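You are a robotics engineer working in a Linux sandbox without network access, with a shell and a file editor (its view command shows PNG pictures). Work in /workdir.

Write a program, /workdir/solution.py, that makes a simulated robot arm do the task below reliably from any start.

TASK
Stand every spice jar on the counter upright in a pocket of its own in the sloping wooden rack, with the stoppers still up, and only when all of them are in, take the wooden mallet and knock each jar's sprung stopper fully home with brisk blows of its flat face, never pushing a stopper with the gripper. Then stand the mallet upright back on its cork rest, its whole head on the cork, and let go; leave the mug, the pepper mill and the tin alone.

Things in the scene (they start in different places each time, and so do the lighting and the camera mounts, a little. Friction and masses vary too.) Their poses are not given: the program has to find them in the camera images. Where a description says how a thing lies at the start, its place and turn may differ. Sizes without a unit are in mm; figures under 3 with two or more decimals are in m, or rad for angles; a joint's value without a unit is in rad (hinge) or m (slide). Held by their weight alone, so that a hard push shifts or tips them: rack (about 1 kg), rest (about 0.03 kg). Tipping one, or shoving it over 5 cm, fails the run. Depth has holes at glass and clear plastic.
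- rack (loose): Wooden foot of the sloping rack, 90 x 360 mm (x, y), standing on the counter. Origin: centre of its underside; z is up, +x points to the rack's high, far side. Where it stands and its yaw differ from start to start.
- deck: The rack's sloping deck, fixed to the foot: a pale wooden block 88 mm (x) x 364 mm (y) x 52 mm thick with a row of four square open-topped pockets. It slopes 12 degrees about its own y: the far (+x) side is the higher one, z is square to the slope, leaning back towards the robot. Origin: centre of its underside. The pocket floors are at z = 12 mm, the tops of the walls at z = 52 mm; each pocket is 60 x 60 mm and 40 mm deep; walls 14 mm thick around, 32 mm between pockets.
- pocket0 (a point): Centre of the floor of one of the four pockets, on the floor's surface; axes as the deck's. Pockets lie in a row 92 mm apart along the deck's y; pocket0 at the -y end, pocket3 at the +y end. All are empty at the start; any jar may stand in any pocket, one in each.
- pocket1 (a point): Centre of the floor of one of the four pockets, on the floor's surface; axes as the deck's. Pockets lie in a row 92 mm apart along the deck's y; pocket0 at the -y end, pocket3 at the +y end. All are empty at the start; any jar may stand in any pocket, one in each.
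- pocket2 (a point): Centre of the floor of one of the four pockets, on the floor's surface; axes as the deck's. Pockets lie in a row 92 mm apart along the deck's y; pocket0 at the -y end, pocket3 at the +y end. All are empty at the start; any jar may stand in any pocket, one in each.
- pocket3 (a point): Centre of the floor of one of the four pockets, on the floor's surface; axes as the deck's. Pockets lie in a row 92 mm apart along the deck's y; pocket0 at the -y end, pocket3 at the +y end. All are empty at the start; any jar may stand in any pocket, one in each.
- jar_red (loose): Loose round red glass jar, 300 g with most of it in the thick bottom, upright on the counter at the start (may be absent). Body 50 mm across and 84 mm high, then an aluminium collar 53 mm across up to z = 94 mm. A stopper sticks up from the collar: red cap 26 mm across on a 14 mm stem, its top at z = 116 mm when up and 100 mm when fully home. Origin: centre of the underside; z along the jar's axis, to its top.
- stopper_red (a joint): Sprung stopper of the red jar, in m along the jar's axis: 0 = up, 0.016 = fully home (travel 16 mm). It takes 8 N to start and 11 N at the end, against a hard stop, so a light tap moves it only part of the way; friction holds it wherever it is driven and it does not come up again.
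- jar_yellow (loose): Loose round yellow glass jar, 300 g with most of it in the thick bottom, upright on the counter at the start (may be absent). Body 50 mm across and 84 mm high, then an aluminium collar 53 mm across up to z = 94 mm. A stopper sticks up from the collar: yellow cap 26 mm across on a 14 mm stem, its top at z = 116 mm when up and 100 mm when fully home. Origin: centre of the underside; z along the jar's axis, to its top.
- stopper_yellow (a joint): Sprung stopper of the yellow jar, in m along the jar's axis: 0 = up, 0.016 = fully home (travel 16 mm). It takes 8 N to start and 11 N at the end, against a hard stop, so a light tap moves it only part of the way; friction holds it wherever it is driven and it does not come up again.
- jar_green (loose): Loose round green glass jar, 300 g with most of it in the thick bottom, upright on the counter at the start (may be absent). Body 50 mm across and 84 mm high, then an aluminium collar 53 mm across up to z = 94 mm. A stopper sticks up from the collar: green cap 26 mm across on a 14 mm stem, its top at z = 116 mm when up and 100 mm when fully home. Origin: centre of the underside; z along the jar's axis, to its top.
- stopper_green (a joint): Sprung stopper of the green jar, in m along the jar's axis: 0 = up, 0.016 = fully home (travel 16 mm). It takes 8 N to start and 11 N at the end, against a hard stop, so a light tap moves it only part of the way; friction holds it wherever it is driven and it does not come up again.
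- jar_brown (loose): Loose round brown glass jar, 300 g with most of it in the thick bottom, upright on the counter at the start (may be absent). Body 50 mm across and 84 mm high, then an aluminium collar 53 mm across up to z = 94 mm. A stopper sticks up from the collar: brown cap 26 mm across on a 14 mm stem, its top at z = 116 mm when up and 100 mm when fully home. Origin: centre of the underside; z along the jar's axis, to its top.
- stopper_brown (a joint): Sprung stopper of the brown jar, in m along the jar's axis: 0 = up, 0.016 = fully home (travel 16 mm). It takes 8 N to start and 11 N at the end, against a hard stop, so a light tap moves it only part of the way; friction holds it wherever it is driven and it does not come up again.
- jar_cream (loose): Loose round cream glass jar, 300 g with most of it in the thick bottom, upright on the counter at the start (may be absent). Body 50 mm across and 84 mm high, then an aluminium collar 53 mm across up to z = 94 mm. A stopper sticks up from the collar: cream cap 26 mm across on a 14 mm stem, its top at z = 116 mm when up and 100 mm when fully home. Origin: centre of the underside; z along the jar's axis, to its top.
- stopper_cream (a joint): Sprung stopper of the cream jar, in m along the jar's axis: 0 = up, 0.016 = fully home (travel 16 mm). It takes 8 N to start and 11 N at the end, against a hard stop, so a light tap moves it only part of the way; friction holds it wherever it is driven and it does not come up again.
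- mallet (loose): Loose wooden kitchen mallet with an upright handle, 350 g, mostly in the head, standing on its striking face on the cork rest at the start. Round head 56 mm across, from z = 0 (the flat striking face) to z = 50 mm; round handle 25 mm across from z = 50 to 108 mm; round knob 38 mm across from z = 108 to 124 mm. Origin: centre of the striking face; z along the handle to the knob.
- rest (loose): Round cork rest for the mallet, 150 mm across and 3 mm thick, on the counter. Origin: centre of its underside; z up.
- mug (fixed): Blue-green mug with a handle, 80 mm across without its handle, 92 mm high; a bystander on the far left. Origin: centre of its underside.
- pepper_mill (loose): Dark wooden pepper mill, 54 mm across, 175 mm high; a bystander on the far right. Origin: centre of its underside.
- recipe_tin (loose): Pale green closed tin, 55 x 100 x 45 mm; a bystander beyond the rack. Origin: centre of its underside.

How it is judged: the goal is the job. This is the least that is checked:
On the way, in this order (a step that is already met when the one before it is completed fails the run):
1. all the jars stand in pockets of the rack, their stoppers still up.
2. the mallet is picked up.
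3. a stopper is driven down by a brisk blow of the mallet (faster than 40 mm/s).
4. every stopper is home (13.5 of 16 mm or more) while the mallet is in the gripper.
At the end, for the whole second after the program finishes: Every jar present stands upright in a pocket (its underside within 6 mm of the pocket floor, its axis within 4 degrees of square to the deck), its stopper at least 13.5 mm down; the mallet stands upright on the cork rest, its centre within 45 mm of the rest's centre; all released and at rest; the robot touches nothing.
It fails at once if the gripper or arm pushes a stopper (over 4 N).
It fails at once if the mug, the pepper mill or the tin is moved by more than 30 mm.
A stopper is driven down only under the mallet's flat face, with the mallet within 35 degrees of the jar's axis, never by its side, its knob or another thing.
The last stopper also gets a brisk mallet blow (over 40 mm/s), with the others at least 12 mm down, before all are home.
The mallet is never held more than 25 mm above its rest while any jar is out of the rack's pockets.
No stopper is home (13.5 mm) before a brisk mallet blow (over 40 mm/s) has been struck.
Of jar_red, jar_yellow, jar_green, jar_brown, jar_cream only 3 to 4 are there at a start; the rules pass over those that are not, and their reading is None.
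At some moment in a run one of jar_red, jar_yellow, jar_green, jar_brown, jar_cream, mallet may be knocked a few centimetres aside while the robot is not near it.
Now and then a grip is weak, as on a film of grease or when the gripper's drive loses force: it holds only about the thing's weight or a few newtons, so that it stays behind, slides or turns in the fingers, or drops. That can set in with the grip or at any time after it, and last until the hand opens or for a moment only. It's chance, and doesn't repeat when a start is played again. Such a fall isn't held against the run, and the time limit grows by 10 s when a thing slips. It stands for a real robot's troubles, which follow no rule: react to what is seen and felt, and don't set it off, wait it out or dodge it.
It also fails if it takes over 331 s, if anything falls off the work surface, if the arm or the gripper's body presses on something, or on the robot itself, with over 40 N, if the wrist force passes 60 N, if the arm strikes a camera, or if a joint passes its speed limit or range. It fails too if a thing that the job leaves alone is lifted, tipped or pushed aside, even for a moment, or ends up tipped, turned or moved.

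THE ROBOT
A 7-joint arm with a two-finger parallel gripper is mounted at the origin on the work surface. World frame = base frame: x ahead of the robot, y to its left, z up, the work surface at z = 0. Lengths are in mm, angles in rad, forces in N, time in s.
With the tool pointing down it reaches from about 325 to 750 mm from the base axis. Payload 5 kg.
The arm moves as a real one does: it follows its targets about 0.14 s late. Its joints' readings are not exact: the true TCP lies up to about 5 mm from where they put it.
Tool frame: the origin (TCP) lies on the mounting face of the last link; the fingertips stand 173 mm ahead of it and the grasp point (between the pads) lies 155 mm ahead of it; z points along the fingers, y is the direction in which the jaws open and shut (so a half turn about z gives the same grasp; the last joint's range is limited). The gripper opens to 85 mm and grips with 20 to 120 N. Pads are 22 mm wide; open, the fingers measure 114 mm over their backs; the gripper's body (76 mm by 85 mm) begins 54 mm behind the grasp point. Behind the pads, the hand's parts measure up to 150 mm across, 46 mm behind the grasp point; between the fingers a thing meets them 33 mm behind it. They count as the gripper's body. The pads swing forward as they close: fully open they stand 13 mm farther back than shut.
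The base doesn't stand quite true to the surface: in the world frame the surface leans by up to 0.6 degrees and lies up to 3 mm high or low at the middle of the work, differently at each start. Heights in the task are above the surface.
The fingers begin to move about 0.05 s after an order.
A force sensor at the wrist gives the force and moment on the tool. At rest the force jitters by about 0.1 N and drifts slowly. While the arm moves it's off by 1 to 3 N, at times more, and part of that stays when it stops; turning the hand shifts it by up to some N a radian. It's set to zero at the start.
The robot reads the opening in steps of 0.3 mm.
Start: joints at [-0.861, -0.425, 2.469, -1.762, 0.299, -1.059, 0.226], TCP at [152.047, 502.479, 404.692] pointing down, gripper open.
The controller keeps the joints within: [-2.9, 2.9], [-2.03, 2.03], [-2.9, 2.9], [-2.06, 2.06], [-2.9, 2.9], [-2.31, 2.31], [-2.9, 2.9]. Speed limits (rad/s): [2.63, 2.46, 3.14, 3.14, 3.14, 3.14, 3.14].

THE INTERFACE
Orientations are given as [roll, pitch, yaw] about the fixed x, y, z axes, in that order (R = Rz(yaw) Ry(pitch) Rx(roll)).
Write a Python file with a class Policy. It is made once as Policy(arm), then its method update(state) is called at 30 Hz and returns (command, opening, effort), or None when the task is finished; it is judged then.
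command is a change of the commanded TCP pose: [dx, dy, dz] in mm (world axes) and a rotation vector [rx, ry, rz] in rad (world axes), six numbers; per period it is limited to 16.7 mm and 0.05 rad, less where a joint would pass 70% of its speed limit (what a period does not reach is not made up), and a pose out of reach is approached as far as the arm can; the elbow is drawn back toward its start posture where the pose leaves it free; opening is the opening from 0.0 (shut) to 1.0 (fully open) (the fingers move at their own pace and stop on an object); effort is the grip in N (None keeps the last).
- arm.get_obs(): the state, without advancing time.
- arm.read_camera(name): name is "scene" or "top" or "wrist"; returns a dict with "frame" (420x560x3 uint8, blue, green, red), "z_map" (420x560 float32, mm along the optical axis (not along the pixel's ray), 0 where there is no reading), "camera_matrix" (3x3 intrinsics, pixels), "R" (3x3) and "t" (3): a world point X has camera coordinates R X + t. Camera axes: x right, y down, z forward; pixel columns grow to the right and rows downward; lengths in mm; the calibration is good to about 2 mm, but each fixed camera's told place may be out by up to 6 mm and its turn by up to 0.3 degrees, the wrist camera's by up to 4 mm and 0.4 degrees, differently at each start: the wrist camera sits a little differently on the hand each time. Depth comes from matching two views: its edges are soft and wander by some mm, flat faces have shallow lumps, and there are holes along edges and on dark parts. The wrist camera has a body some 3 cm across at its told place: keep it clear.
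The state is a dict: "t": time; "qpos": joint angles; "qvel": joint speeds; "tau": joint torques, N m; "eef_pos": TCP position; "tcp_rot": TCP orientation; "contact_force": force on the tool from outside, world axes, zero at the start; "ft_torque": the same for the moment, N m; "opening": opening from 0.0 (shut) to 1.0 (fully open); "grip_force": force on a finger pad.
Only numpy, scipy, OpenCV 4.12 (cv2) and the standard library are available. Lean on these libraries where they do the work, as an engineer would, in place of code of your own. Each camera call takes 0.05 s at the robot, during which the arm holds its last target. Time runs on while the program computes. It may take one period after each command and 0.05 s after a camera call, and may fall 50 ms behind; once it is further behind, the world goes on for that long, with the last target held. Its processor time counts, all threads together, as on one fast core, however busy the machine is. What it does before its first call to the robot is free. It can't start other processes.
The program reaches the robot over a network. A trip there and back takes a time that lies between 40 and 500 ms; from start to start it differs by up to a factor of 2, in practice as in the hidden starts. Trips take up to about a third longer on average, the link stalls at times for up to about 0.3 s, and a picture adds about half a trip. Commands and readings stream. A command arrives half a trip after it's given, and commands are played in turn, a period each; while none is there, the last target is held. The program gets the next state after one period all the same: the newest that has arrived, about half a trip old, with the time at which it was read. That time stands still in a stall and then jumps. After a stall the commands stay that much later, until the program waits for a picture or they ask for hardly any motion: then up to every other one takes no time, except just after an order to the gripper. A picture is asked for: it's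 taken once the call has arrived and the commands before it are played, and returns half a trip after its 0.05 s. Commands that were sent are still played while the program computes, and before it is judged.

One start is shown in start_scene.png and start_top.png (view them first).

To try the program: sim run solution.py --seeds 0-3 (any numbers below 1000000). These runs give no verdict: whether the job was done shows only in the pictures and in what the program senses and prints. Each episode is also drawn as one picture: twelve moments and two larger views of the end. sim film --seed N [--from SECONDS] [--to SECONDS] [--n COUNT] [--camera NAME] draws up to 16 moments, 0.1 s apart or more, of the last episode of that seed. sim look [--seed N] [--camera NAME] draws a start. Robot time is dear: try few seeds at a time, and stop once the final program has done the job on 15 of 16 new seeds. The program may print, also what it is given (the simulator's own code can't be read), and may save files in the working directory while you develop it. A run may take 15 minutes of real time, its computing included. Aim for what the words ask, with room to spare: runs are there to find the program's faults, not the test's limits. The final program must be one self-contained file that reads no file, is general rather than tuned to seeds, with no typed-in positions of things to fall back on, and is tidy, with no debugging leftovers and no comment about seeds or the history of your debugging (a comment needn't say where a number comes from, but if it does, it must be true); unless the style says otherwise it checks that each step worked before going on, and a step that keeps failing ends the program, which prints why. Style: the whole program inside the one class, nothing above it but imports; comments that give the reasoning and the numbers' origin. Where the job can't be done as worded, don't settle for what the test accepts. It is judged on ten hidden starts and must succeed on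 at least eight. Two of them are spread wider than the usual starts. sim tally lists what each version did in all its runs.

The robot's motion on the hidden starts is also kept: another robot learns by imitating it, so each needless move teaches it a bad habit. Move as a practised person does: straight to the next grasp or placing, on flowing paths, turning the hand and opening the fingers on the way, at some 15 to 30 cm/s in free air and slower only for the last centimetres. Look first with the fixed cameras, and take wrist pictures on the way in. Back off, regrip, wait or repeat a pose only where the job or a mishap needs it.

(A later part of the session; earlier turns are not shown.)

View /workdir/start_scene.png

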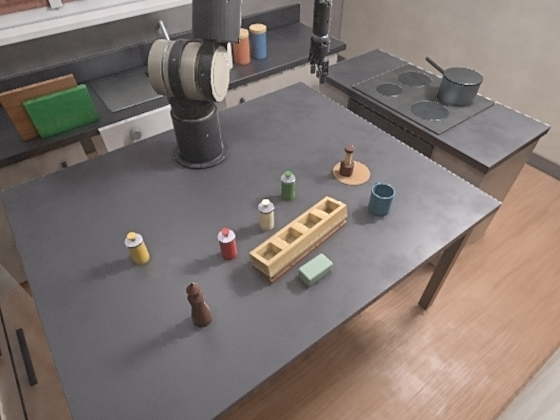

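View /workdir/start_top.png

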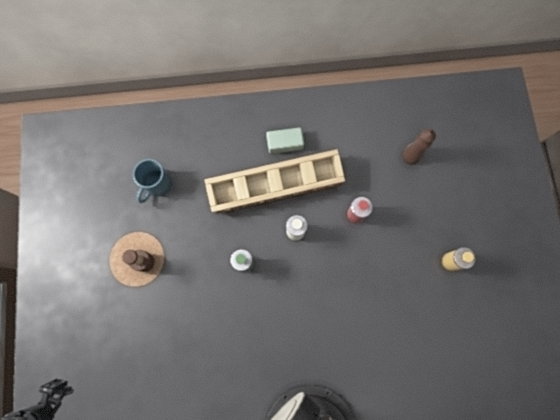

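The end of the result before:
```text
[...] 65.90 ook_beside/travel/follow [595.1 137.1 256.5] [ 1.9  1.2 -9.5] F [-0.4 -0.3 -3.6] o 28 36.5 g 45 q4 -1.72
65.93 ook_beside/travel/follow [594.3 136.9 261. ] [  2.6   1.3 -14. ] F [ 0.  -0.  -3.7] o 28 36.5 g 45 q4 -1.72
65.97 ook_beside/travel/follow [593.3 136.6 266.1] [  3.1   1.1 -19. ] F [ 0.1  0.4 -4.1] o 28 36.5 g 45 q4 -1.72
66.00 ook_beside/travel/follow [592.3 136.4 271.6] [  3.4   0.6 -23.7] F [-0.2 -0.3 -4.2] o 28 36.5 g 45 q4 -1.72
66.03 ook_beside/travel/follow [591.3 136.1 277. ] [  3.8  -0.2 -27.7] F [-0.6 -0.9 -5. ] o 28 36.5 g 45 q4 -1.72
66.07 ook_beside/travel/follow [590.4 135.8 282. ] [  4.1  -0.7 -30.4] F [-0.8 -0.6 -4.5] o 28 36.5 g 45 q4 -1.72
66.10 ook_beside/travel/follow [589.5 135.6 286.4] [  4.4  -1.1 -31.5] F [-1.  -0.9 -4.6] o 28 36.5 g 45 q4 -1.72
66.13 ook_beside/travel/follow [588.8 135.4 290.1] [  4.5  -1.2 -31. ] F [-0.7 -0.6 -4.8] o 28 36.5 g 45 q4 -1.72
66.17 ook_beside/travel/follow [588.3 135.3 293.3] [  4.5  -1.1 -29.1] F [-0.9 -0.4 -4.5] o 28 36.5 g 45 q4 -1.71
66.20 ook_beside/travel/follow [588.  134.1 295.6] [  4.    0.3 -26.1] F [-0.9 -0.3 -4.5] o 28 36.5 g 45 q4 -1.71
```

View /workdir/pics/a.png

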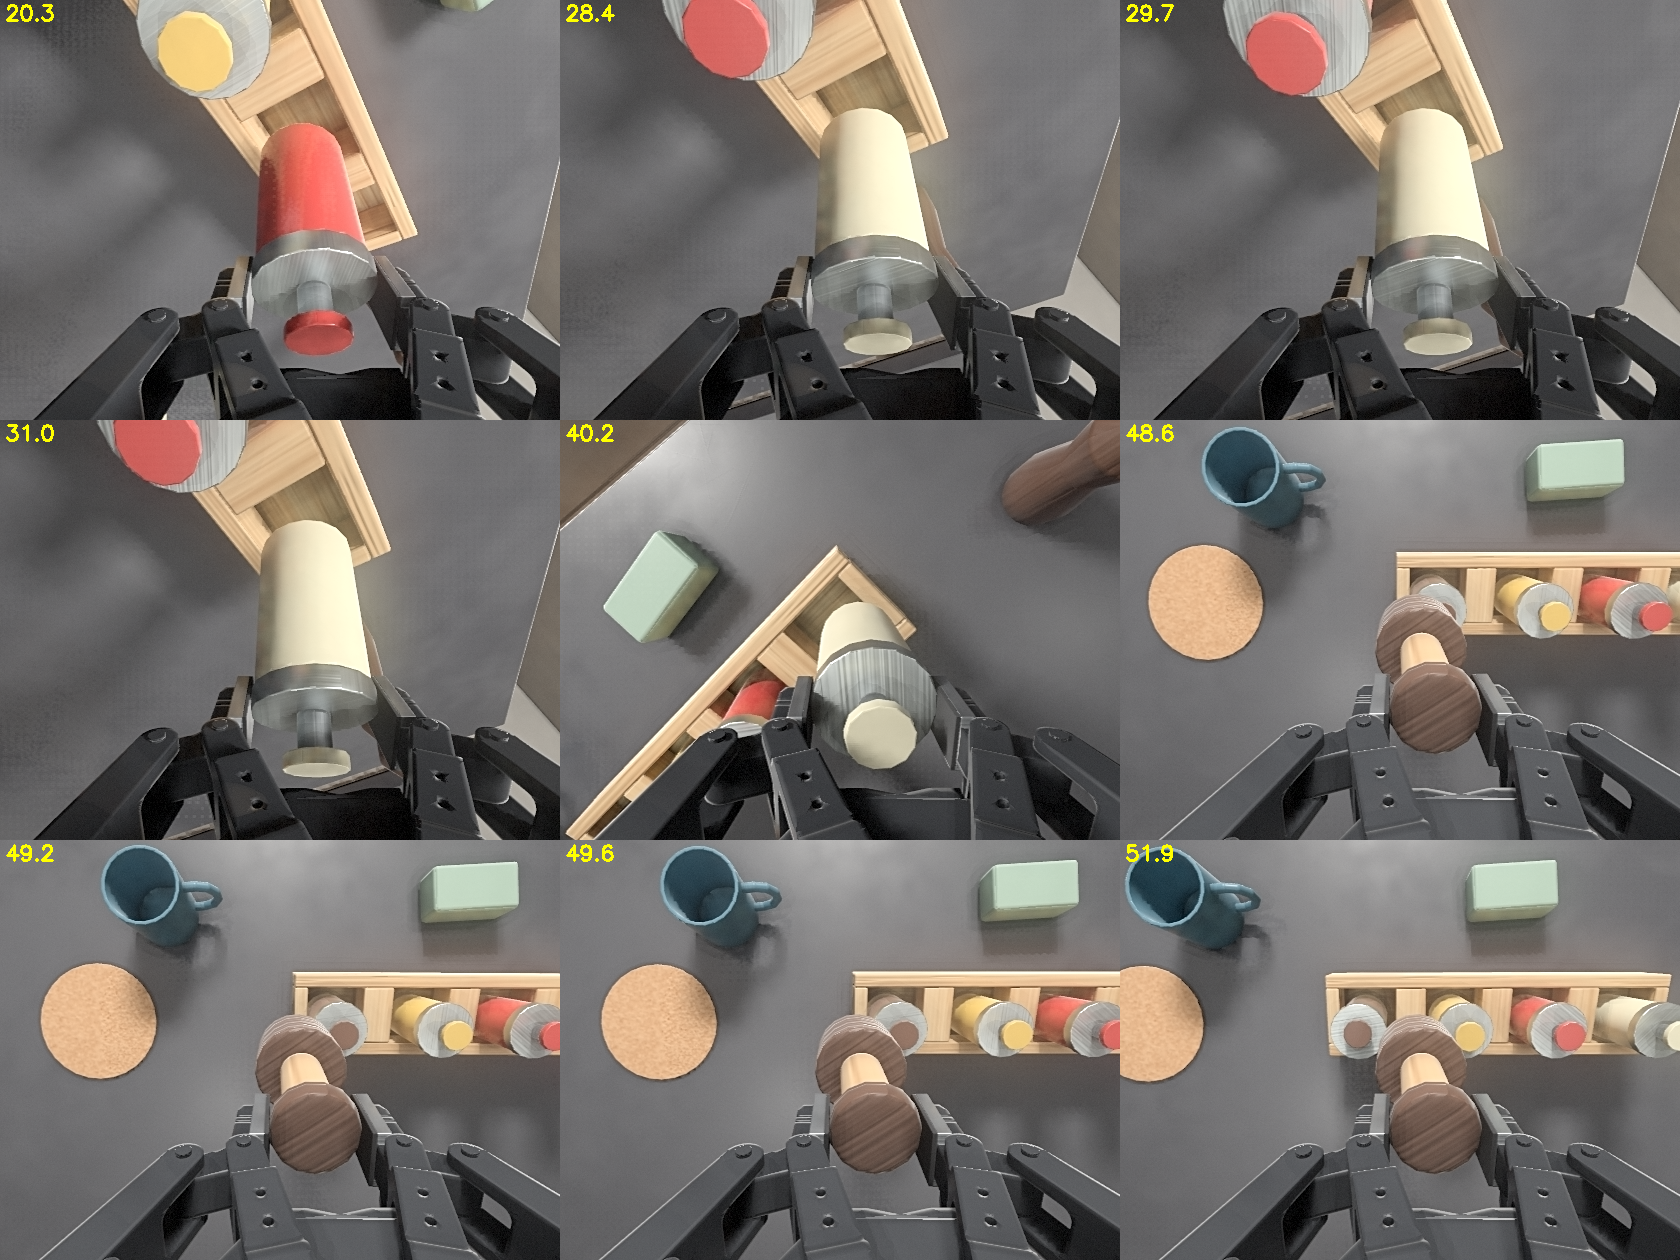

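```bash
cd /workdir/dev; cat > ov.py <<'E'
from off import *
from types import SimpleNamespace as NS
def circ(im,k,c,a,r,col,o,S):
    u=np.cross(a,[1,0,0]);u/=np.linalg.norm(u);v=np.cross(a,u);t=np.linspace(0,6.28,50)[:,None]
    X=(c+r*(np.cos(t)*u+np.sin(t)*v))@k['R'].T+k['t'];x=X@k['camera_matrix'].T;x=(x[:,:2]/x[:,2:]-o+.5)*S-.5
    for p in x:cv2.circle(im,tuple(p.round().astype(int)),1,col,-1)
if __name__=='__main__':
  L,P=load('../data/r218720_6195.pkl')
  d={'obs':L[0][1],'wrist':P[0][1],'top':P[1][1]};p=Policy(Arm(d));p._view('wrist');p._survey()
  ims=[]
  for T,lean in((12.2,0),(6.0,13),(20.3,27),(28.4,34)):
    n,k,o=min(P,key=lambda x:abs(x[2]['t']-T));d['wrist']=k;p.state=o;v=p._view('wrist');l=np.radians(lean)
    a=v.rot@[-np.sin(l),0,-np.cos(l)];top=v.pos+25*a
    A=p._fit_top(v,p.JAR,top,a,22);b,a=A[:2]
    q=v.points;al=(q-b)@a;r=np.linalg.norm(q-b-al[:,None]*a,axis=1);C=p._fit_body(q[(r<33)&(al>-5)&(al<125)],p.JAR,[(b,a)])
    print(T,'A',(A[0]-v.pos)@v.rot,'C',C and (C[0]-v.pos)@v.rot,C and ((C[0]-A[0])@a,57.3*p._angle(a,C[1])))
    o=np.array([230,90]);S=3;im=cv2.resize(k['frame'][90:370,230:410],None,fx=S,fy=S,interpolation=cv2.INTER_CUBIC)
    for F,col in((A,(255,0,0)),(C,(0,255,0))):
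        if F:
            for r,z in((25,0),(26.5,94),(13,116)):circ(im,k,F[0]+z*F[1],F[1],r,col,o,S)
    ims.append(im)
  sheet(ims,'../pics/a.png',4)
E
python3 ov.py
```

View /workdir/pics/a.png

```text
12.2 A [-3.19 -3.17 91.76] C [-2.52 -1.7  91.6 ] (np.float64(0.18572966709078817), np.float64(0.031804454215547874))
6.0 A [17.93 -3.24 89.9 ] C [19.15 -3.27 89.6 ] (np.float64(0.029653105311574335), np.float64(0.2958222787371559))
20.3 A [39.19 -2.88 83.32] C [41.62 -3.46 82.02] (np.float64(0.08325174262019407), np.float64(0.7016746927642099))
28.4 A [47.26 -2.46 78.57] C [51.36 -2.89 75.89] (np.float64(0.025062829179751913), np.float64(1.3105400794113764))
```

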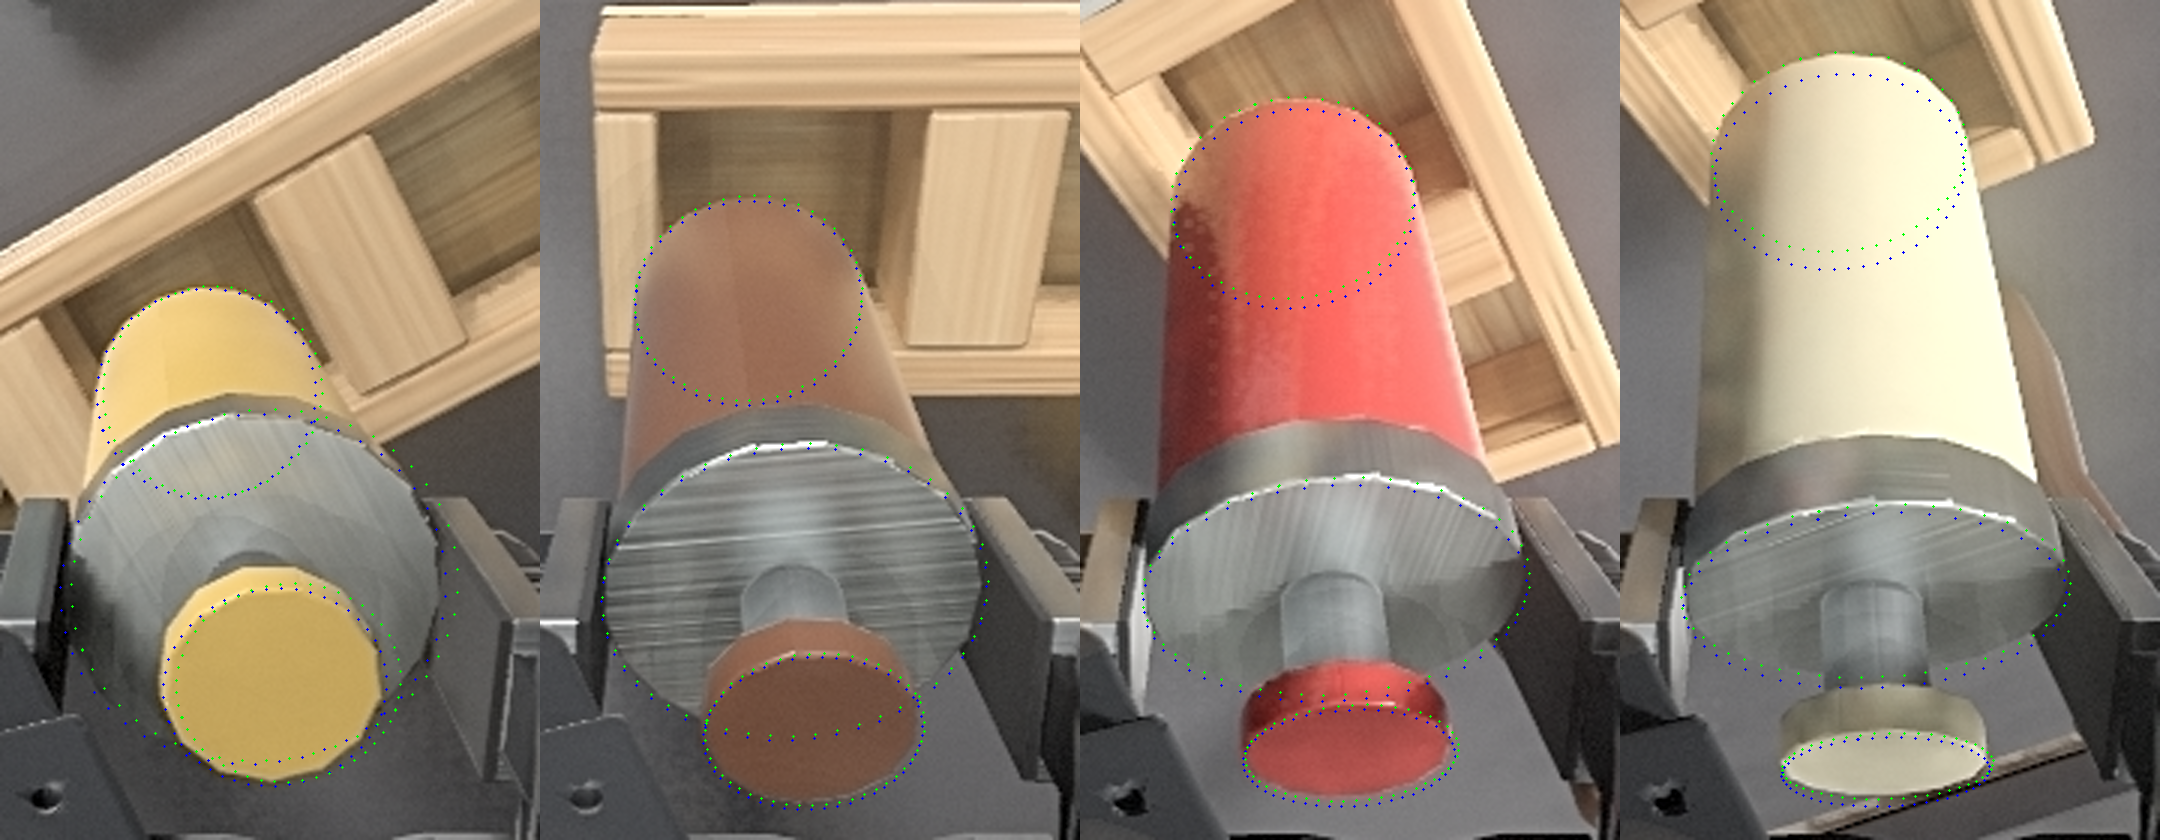

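```bash
cd /workdir; PYTHONPATH=dev python3 - <<'E'
from ed import *
between("        # In depth the disc swallows","    def _measure_racked",'''        # In depth the disc swallows a few pixels of its own side, which draws it towards the camera.
        ray = top - view.eye
        away = ray - (ray @ axis) * axis
        share = min((kind.height - disc_bottom) / 2 / abs(ray @ axis), 0.011 * np.linalg.norm(ray) / np.linalg.norm(away))
        return top + share * away - (kind.height - sunk) * axis, axis, sunk

    def _fit_standing(self, view, kind, top, axis, above=12.0):
        """Base and axis of a thing near this guess, or None. Seen from aslant, its side counts too."""
        fit = self._fit_top(view, kind, top, axis, above)
        if fit is None:
            return None
        base, axis, _ = fit
        if self._angle(view.eye - top, axis) < np.radians(42):
            return base, axis
        along = (view.points - base) @ axis
        near = (along > 5) & (along < kind.height + 6)
        near[near] = np.linalg.norm(np.cross(view.points[near] - base, axis), axis=1) < 33
        return self._fit_body(view.points[near], kind, [(base, axis)]) or (base, axis)

    def _measure_held(self, view):
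        """Updates how the thing sits in the hand."""
        kind = self.held.kind
        base, axis = view.pos + view.rot @ self.in_hand[0], view.rot @ self.in_hand[1]
        # A thing that turns in the fingers does so about the grasp point, and ends up hanging.
        sticking_out = kind.height - (view.pos - base) @ axis
        fit = (self._fit_standing(view, kind, base + kind.height * axis, axis, 22)
               or self._fit_standing(view, kind, view.pos + sticking_out * self.UP, self.UP, 22))
        if fit is None:
            near = np.linalg.norm(view.points - view.pos, axis=1) < kind.grip_height + 15
            fit = self._fit_body(view.points[near], kind, [(base, axis), (view.pos - kind.grip_height * self.UP, self.UP)])
        if fit is not None:
            self.in_hand = (fit[0] - view.pos) @ view.rot, fit[1] @ view.rot

''')
rep('''            fit = self._fit_top(view, kind, top, self.UP)
            if fit is not None:
                thing.base, thing.axis = fit[:2]''','''            fit = self._fit_standing(view, kind, top, self.UP)
            if fit is not None:
                thing.base, thing.axis = fit''')
rep('''        self.rack.rot = rot @ Rotation.from_rotvec([0, 0, shift[2] / 150]).as_matrix()
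''','''        self.rack.rot = rot @ Rotation.from_rotvec([0, 0, shift[2] / 150]).as_matrix()
        for jar in self.jars:
            if jar.pocket is not None:
                jar.base, jar.axis = self._pocket_floor(jar.pocket), self.rack.rot[:, 2]
''')
rep('''def look_beside(jar, sign):
            face = jar.base + (self.JAR.height + 40) * normal + sign * 50 * side''','''def look_beside(jar, offset):
            face = jar.base + (self.JAR.height + 45) * normal + offset * side''')
rep("look_beside(row[0], 1)","look_beside(row[0], 62)")
rep("look_beside(jar, 1.5)","look_beside(jar, 85 if attempt % 2 else -70)")
rep("look_beside(jar, 1 if jar is row[-1] else -1)","look_beside(jar, 62 if jar is row[-1] else -38)")
rep('''            for _ in range(2 * self.TRIES):
                if not self._measure_racked''','''            for attempt in range(2 * self.TRIES):
                if not self._measure_racked''')
rep("yield from self._blow(jar, like)","yield from self._blow(jar, like, self.FOLLOW_THROUGH + blows)")
between("    def _blow","    # ------",'''    def _blow(self, jar, like, follow_through):
        """One blow along the jar's axis: brisk at the cap, spent at the stopper's hard stop."""
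        axis = jar.axis
        end, rot = self._carry_pose(jar.base + (self.JAR.height - self.JAR.sink - follow_through) * axis, axis, like)
        above = end + 30 * axis
        way = above - self.pos
        path = np.vstack([self._bezier(self.pos, self.pos + 0.6 * (way - (way @ axis) * axis), above + 22 * axis, above), end])
        yield from self._follow(path, rot, turn=(0, 0.5), speed=200, taper=(20, 7.0), guard=30)
        yield from self._wait(0.07)
        self.exit = axis, 20.0

''')
rep("    HOME = 15.0 ","    FOLLOW_THROUGH = 1.5  # a blow is aimed this far past home, as the arm was seen to yield that much\n    HOME = 15.0 ")
save()
s=open('dev/wrap.py').read()
s=s.replace("pickle.dump(('pic',n,k,s.p.state),s.f)","pickle.dump(('pic',n,dict(k,z_map=(np.minimum(k['z_map'],3000)*20).astype('u2'),frame=cv2.imencode('.jpg',k['frame'])[1]),s.p.state),s.f)").replace("import pickle,","import cv2,pickle,")
s+='''    def _fit_rack(s,v,tol):
        b=s.rack.centre;r=super()._fit_rack(v,tol);s.say('rack',r,s.rack.centre,s.rack.centre-b,round(57.3*np.arctan2(s.rack.rot[1,0],s.rack.rot[0,0]),2));return r
'''
open('dev/wrap.py','w').write(s)
s=open('dev/lib.py').read()
s=s.replace("    return [x[1:]","    for x in o:\n        if x[0]=='pic' and x[2]['z_map'].dtype=='u2':x[2]['z_map']=x[2]['z_map'].astype('f4')/20;x[2]['frame']=cv2.imdecode(x[2]['frame'],1)\n    return [x[1:]")
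open('dev/lib.py','w').write(s)
E
sim run dev/wrap.py --seeds 1-2
```

```text
seed 1: ran (54.95 s, 0.13 s of it while the program computed)
  peaks (forces smoothed over 0.04 s; joint_speed as a share of its limit): {'wrist_N': 33.88, 'joint_speed': 0.26}
  printed:
    /workdir/data/r219082_8201.pkl
    0.0 rack True [655.  -8.  70.] [-3.3  2.7  2.3] 9.96
    2.6 locate jar True [376.7 200.8   1.4] [ 5.5 -9.3  1.4] [ 0.8  0.2 57.3]
    5.9 held [20.7  0.  88.6] [18.8 -0.3 89.8] 0.9 
    5.9 rack True [660.1 -18.1  74.7] [  5.1 -10.1   4.7] 10.39
    8.9 locate jar True [548.9 -40.2  -0.6] [-1.6 -8.5 -0.6] [ 1.   0.  57.3]
    12.1 held [-1.5  0.  91. ] [-2.3  0.1 91.7] 0.7 
    12.1 rack True [659.6 -17.5  74.6] [-0.5  0.6 -0.1] 10.29
    16.6 locate jar True [ 405.4 -348.1    1.9] [  1.9 -11.3   1.9] [ 0.7 -0.1 57.3]
    20.3 held [42.2 -0.  80.6] [41.6 -0.2 81.9] 0.5 
    20.3 rack True [660.1 -18.4  75.4] [ 0.5 -0.9  0.8] 9.99
    24.4 locate jar True [ 328.4 -401.9    2.5] [ 2.7 -7.2  2.5] [ 0.7 -0.2 57.3]
    28.3 held [51.7 -0.  74.9] [51.2 -0.3 76. ] 0.4 
    28.3 rack True [660.2 -18.4  76.2] [ 0.2 -0.1  0.8] 10.01
    32.9 locate mallet True [548.1 420.    1.8] [10.6 -9.6  1.8] [ 0.5  1.  57.3]
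    36.9 held [ -2.1   0.  113. ] [ -2.1   0.  113. ] 0.0 NOFIT
    36.9 racked 3 True 0.19 [-5.2 -0.7 -2.1] 0.6 held [ -2.1   0.  113. ] [  1.1   0.  -57.3]
    39.2 racked 3 True 16.25 [-4.4  0.1 -2.2] 1.3 held [ -2.7  -0.8 113.5] [  1.6   0.2 -57.3]
    39.2 racked 2 True 0.08 [-3.9 -0.3 -1.4] 1.5 held [ -2.7  -0.8 113.5] [  1.6   0.2 -57.3]
    41.4 racked 2 True 16.17 [-3.3 -0.5 -1.5] 1.1 held [ -3.2  -0.6 113.5] [  1.8   0.2 -57.3]
    41.4 racked 1 True 0.72 [-7.7  2.7 -0.3] 1.5 held [ -3.2  -0.6 113.5] [  1.8   0.2 -57.3]
    43.7 racked 1 True 15.7 [-7.1  2.5 -0.9] 1.1 held [ -3.2  -0.7 113.5] [  1.8   0.4 -57.3]
    43.7 racked 0 True 0.48 [-7.9  2.5  0.1] 1.1 held [ -3.2  -0.7 113.5] [  1.8   0.4 -57.3]
    46.0 held [ -3.2  -0.7 113.5] [ -3.2  -0.7 113.5] 0.0 NOFIT
    46.0 racked 0 True 14.91 [-6.5  3.2 -0.4] 0.6 held [ -3.2  -0.7 113.5] [  1.8   0.4 -57.3]
    48.4 racked 0 True 16.37 [-6.1  3.3 -0.3] 0.3 held [ -2.9  -0.5 113.5] [  1.6   0.1 -57.3]
    53.5 locate mallet True [568.9 425.7   1.6] [-1.3 -0.9  0.3] [ 1.1  0.9 57.3]
    Done: 4 jars racked, their stoppers home, the mallet on its rest.
seed 2: ran (54.22 s, 0.08 s of it while the program computed)
  peaks (forces smoothed over 0.04 s; joint_speed as a share of its limit): {'wrist_N': 22.57, 'joint_speed': 0.28}
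  printed:
    /workdir/data/r219082_8200.pkl
    0.0 rack True [631.7   6.7  70.7] [-1.9  1.7  2.2] -9.67
    3.8 locate jar True [433.9 129.7  -0. ] [-8.8 -3.2 -0. ] [ 0.4  0.1 57.3]
    7.0 held [10.5 -0.  90.4] [ 9.4 -0.1 91.2] 0.3 
    7.0 rack True [622.4   5.5  75.6] [-9.3 -1.2  4.8] -9.33
    10.8 locate jar True [466.6  50.1  -0.5] [-9.9 -0.3 -0.5] [ 0.6  0.1 57.3]
    14.0 held [10.2  0.  90.4] [10.3 -0.3 91.3] 0.4 
    14.0 rack True [622.6   6.7  75.5] [ 0.2  1.1 -0.1] -9.61
    17.3 locate jar True [ 438.1 -119.6   -1.4] [-11.5   1.6  -1.4] [ 0.8  0.  57.3]
    20.5 held [10.  -0.  90.4] [ 9.7 -0.7 91.5] 0.5 
    20.5 rack True [622.6   7.1  75.2] [-0.   0.4 -0.3] -9.71
    23.8 locate jar True [ 460.2 -227.4   -2.8] [-10.1  -1.7  -2.8] [ 0.7 -0.2 57.3]
    26.9 held [-1.  0. 91.] [-1.2 -0.2 91.9] 0.5 
    26.9 rack True [622.3   5.7  74.9] [-0.3 -1.5 -0.3] -9.5
    31.3 locate mallet True [488.9 333.2   4. ] [-8.9  2.3  4. ] [ 0.8 -0.1 57.3]
    The mallet slipped from the fingers at 33.7 s; going for it again.
    34.6 locate mallet True [490.4 326.4   4. ] [-25.6  17.2   4. ] [ 0.5 -0.4 57.3]
    35.7 locate mallet True [490.1 327.3   4.1] [-0.4  0.9  0.1] [ 0.6 -0.2 57.3]
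    38.9 racked 3 True 0.67 [-3.8 -3.   1.6] 0.9 held [  0.3   0.2 113.6] [  0.4  -0.1 -57.3]
    41.3 racked 3 True 16.46 [-1.4 -1.8  1.4] 1.5 held [ -0.7   0.1 113.5] [  0.9  -0.1 -57.3]
    41.3 racked 2 True 0.47 [-4.6 -0.2  1.5] 0.9 held [ -0.7   0.1 113.5] [  0.9  -0.1 -57.3]
    43.6 racked 2 True 16.09 [-2.7  0.2  1.1] 1.2 held [ -0.6   0.5 113.6] [  0.9  -0.4 -57.3]
    43.6 racked 1 True 0.86 [-6.8 -0.3  1.7] 1.4 held [ -0.6   0.5 113.6] [  0.9  -0.4 -57.3]
    45.9 racked 1 True 15.78 [-3.7 -0.4  1.4] 1.8 held [ -0.8  -0.2 113.6] [  1.   -0.  -57.3]
    45.9 racked 0 True 0.39 [-4.2 -3.4  1.2] 0.7 held [ -0.8  -0.2 113.6] [  1.   -0.  -57.3]
    48.3 racked 0 True 15.51 [-3.9 -1.2  1. ] 0.4 held [ -0.6   0.2 113.6] [  0.8  -0.1 -57.3]
    52.7 locate mallet True [480.5 324.7   4. ] [-0.3 -0.1  0.1] [ 0.5  0.2 57.3]
    Done: 4 jars racked, their stoppers home, the mallet on its rest.
seed 1 drawn, picture: /workdir/pics/film_11_1.png
seed 2 drawn, picture: /workdir/pics/film_11_2.png
2 run
```

View /workdir/pics/film_11_1.png

```bash
cd /workdir/dev; cat > blows.py <<'E'
import sys,glob
from tr import *
for f in sys.argv[1:]:
    L,P=load(glob.glob('../data/r*'+f+'*.pkl')[-1]);i=0
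    X=np.array([pose(l[1])[0] for l in L]);T=np.array([l[1]['t'] for l in L]);F=np.array([l[1]['contact_force'] for l in L])
    while i<len(L):
        if 'blow' in L[i][0]:
            j=i
            while j<len(L) and 'blow' in L[j][0]:j+=1
            n=np.array([-.208,0,.978]);f=(F[i:j+10]-F[i])@n;k=np.argmax(f>4);z=X[i:j+10]@n;v=-np.diff(z)/np.maximum(np.diff(T[i:j+10]),1e-3)
            print('%.1f v'%T[i],v[k-1:k+12].round(),'F',f[k:k+16].round(),'q4 %.2f'%L[j][1]['qpos'][3]);i=j
        i+=1
E
python3 blows.py 8201 8200;  python3 tr.py 8200 33 33.8; python3 - <<'E'
from lib import *
L,P=load('../data/r219082_8201.pkl')
ims=[]
for n,k,o in P:
    if 36<o['t']<49:
        im=k['frame'].copy();cv2.putText(im,'%.1f'%o['t'],(5,20),0,.7,(0,255,255),2);ims+=[im,hm(k,50,340)]
sheet(ims,'../pics/a.png',4)
E
```

View /workdir/pics/a.png

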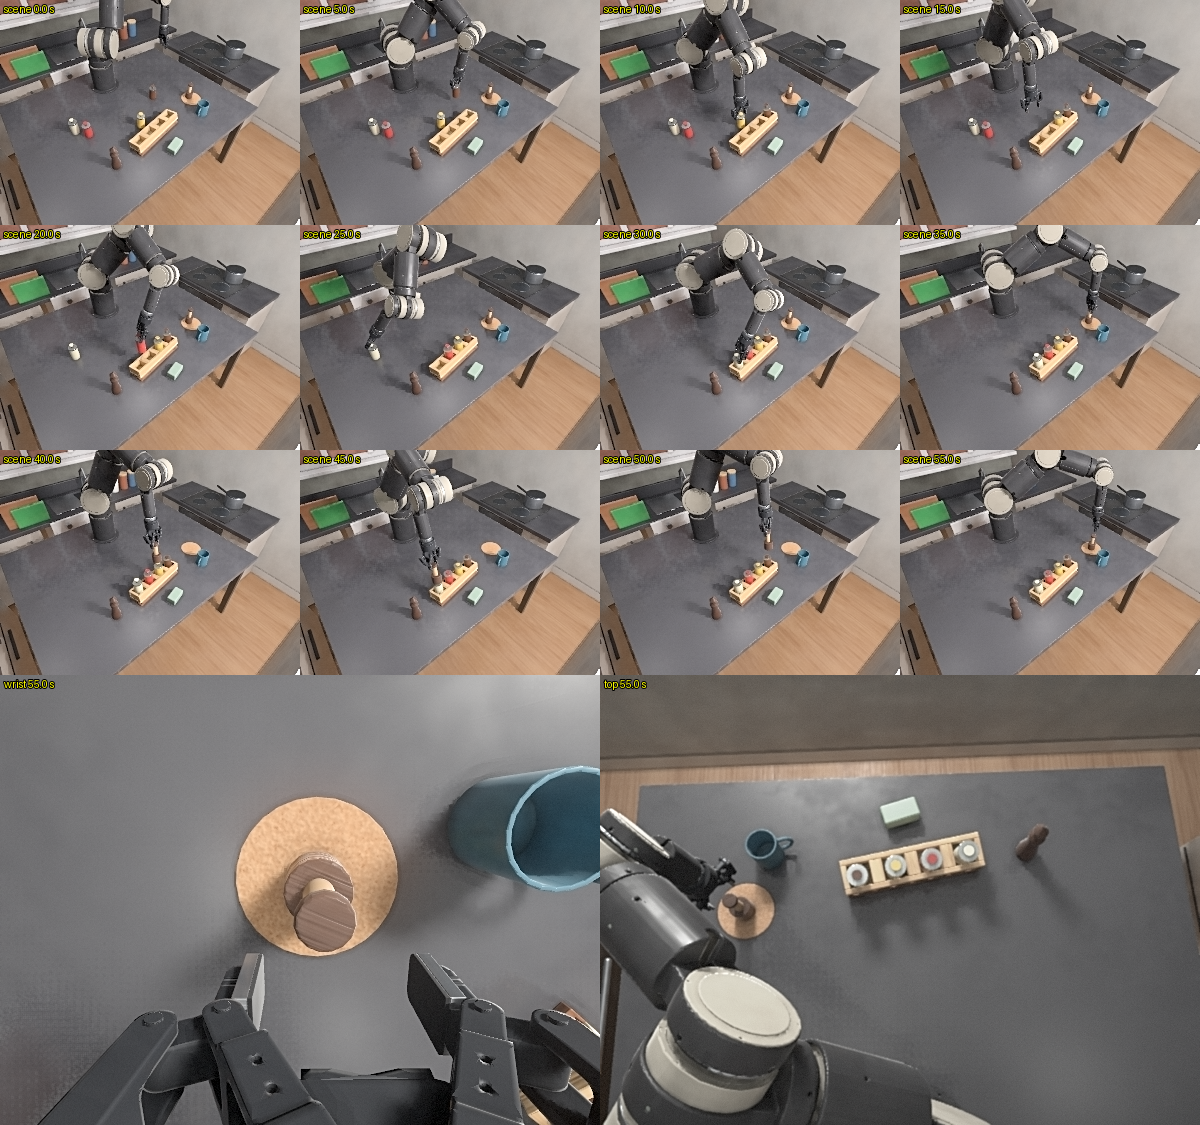

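```text
36.9 v [137. 119. 100.  81.  62.  44.  28.  12.   2.  -1.  -1.   0.  -1.] F [ 8.  9.  9. 10. 10. 10. 26. 39. 42. 28. 22. 19. 19. 17. 12.  4.] q4 -1.73
39.2 v [141. 122. 100.  81.  61.  45.  30.  19.  10.   6.   3.  -1.   0.] F [ 5.  8.  9.  9. 10. 10. 10. 11. 11. 11. 13. 14. 11.  7.  2.  0.] q4 -1.67
41.4 v [134. 114.  92.  73.  55.  39.  27.  17.  11.   5.   4.   3.   1.] F [ 6.  7.  8.  8.  9.  9.  9. 10. 10. 10. 10. 10. 10.  9.  4. -1.] q4 -1.58
43.7 v [131. 108.  84.  65.  48.  35.  25.  16.  10.   7.   4.   2.   1.] F [ 7.  7.  8.  8.  9.  9. 10. 10. 10. 10. 10. 10. 10. 10.  8.  1.] q4 -1.46
46.0 v [ 35.  18.   5.   1.  -0.  -1.   1.  -0.  -0.  -2.  -5. -10. -20.] F [10. 14. 19. 18. 15. 15. 15. 13. 10.  5.  2. -1. -1.] q4 -1.50
38.9 v [133. 116.  97.  76.  58.  38.  19.   4.  -2.  -2.  -3.  -3.  -3.] F [ 8.  9.  8.  9.  9. 10. 24. 27. 18. 13. 11. 10.  6.  2. -1. -1.] q4 -1.65
41.3 v [134. 116.  95.  74.  55.  37.  23.  10.   0.  -1.  -0.  -0.  -2.] F [ 8.  8.  9.  9. 10. 10. 10. 20. 21.  7.  5.  5.  3.  0. -0. -1.] q4 -1.79
43.6 v [129. 109.  88.  70.  52.  36.  22.  12.   5.   2.  -1.   0.  -1.] F [ 7.  8.  9.  9. 10. 10. 10. 10. 10. 10.  9.  7.  5.  2. -0. -1.] q4 -1.84
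45.9 v [137. 116.  96.  74.  54.  37.  22.  12.   4.   1.   1.   0.   0.] F [ 7.  7.  8.  9.  9.  9. 10. 10. 10.  7.  1.  2.  2.  3.  1. -0.] q4 -1.90
33.00 use_mallet/pick/wait [490.4 333.  117. ] [-0.3  0.2  0.1] F [-0.1 -0.1  0.1] o 32 40.1 g 0 q4 -1.60
33.03 use_mallet/pick/wait [490.4 333.  117. ] [-0.3  0.1 -0. ] F [-0.3  0.   0.3] o 30 38.3 g 0 q4 -1.60
33.07 use_mallet/pick/wait [490.4 333.  117. ] [-0.2  0.1 -0. ] F [-1.   2.4 11.3] o 28 37.1 g 20 q4 -1.60
33.10 ook_beside/travel/follow [490.4 333.  117.2] [-0.1  0.  -0.2] F [-1.8  2.5 10. ] o 28 37.1 g 19 q4 -1.60
33.13 ook_beside/travel/follow [490.4 333.  117.6] [-0.  -0.  -0.5] F [-1.6  2.3  7. ] o 28 37.1 g 19 q4 -1.60
33.17 ook_beside/travel/follow [490.4 333.  118.3] [ 0.1 -0.1 -1.2] F [-1.6  2.3  5.3] o 28 37.1 g 19 q4 -1.60
33.20 ook_beside/travel/follow [490.4 333.  119.7] [ 0.1 -0.1 -2.6] F [-1.4  2.3  4.3] o 28 37.1 g 20 q4 -1.60
33.23 ook_beside/travel/follow [490.4 333.  121.7] [ 0.1 -0.1 -4.6] F [-0.8  0.6 -0.2] o 28 37.1 g 20 q4 -1.60
33.27 ook_beside/travel/follow [490.4 333.  124.6] [ 0.1 -0.2 -7.4] F [-0.8  0.7 -1.2] o 28 37.1 g 20 q4 -1.60
33.30 ook_beside/travel/follow [490.4 333.  128.3] [  0.2  -0.2 -11.1] F [-0.6  0.6 -1.6] o 28 37.1 g 20 q4 -1.60
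33.33 ook_beside/travel/follow [490.5 332.9 132.8] [  0.2  -0.2 -15.6] F [-0.6  0.9 -1.6] o 28 37.1 g 20 q4 -1.60
33.37 ook_beside/travel/follow [491.3 332.1 138.1] [ -0.7   0.4 -20.6] F [-0.2  1.1 -1.7] o 28 37.1 g 20 q4 -1.60
33.40 ook_beside/travel/follow [493.  330.4 143.8] [ -2.7   1.6 -25.9] F [-0.2  0.4 -3.3] o 28 36.5 g 45 q4 -1.60
33.43 ook_beside/travel/follow [495.4 327.9 149.9] [ -5.6   3.6 -31.1] F [ 0.1  0.2 -3.6] o 28 36.3 g 45 q4 -1.60
33.47 ook_beside/travel/follow [498.4 324.8 156.2] [ -8.9   6.2 -35.9] F [ 0.1  0.  -3.5] o 28 36.3 g 45 q4 -1.60
33.50 ook_beside/travel/follow [501.8 321.3 162.7] [-12.3   9.4 -39.8] F [-0.8 -0.1 -3.2] o 28 36.3 g 45 q4 -1.60
33.53 ook_beside/travel/follow [505.5 317.4 169.2] [-15.8  13.1 -43. ] F [-1.2  0.2 -3.5] o 28 36.3 g 45 q4 -1.60
33.57 ook_beside/travel/follow [509.4 313.4 175.6] [-19.2  16.9 -45. ] F [-1.1  0.5 -4.1] o 28 36.0 g 45 q4 -1.60
33.60 ook_beside/travel/follow [513.4 309.3 181.9] [-22.2  20.6 -46.1] F [-1.   0.8 -3.6] o 28 35.7 g 45 q4 -1.59
33.63 ook_beside/travel/follow [517.4 305.1 188. ] [-24.7  24.  -46.3] F [-1.6  1.2 -3.5] o 28 34.8 g 45 q4 -1.59
33.67 use_mallet/recover/wait [517.4 305.1 188. ] [-22.3  22.5 -39.8] F [-1.4  0.9 -0. ] o 62 30.9 g 0 q4 -1.59
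33.70 use_mallet/recover/wait [517.4 305.1 188. ] [-19.3  20.3 -32.9] F [-1.6  0.6 -0.4] o 62 28.2 g 0 q4 -1.58
33.73 use_mallet/recover/wait [517.4 305.1 188. ] [-15.9  17.5 -25.8] F [-0.2 -0.1 -0.7] o 62 28.2 g 0 q4 -1.58
33.77 use_mallet/recover/wait [517.4 305.1 188. ] [-12.   14.1 -18.7] F [-1.  -0.2  0.1] o 62 27.9 g 0 q4 -1.58
33.80 use_mallet/recover/wait [517.4 305.1 188. ] [ -8.   10.2 -11.8] F [-0.4 -0.2  0.9] o 62 28.5 g 0 q4 -1.58
```

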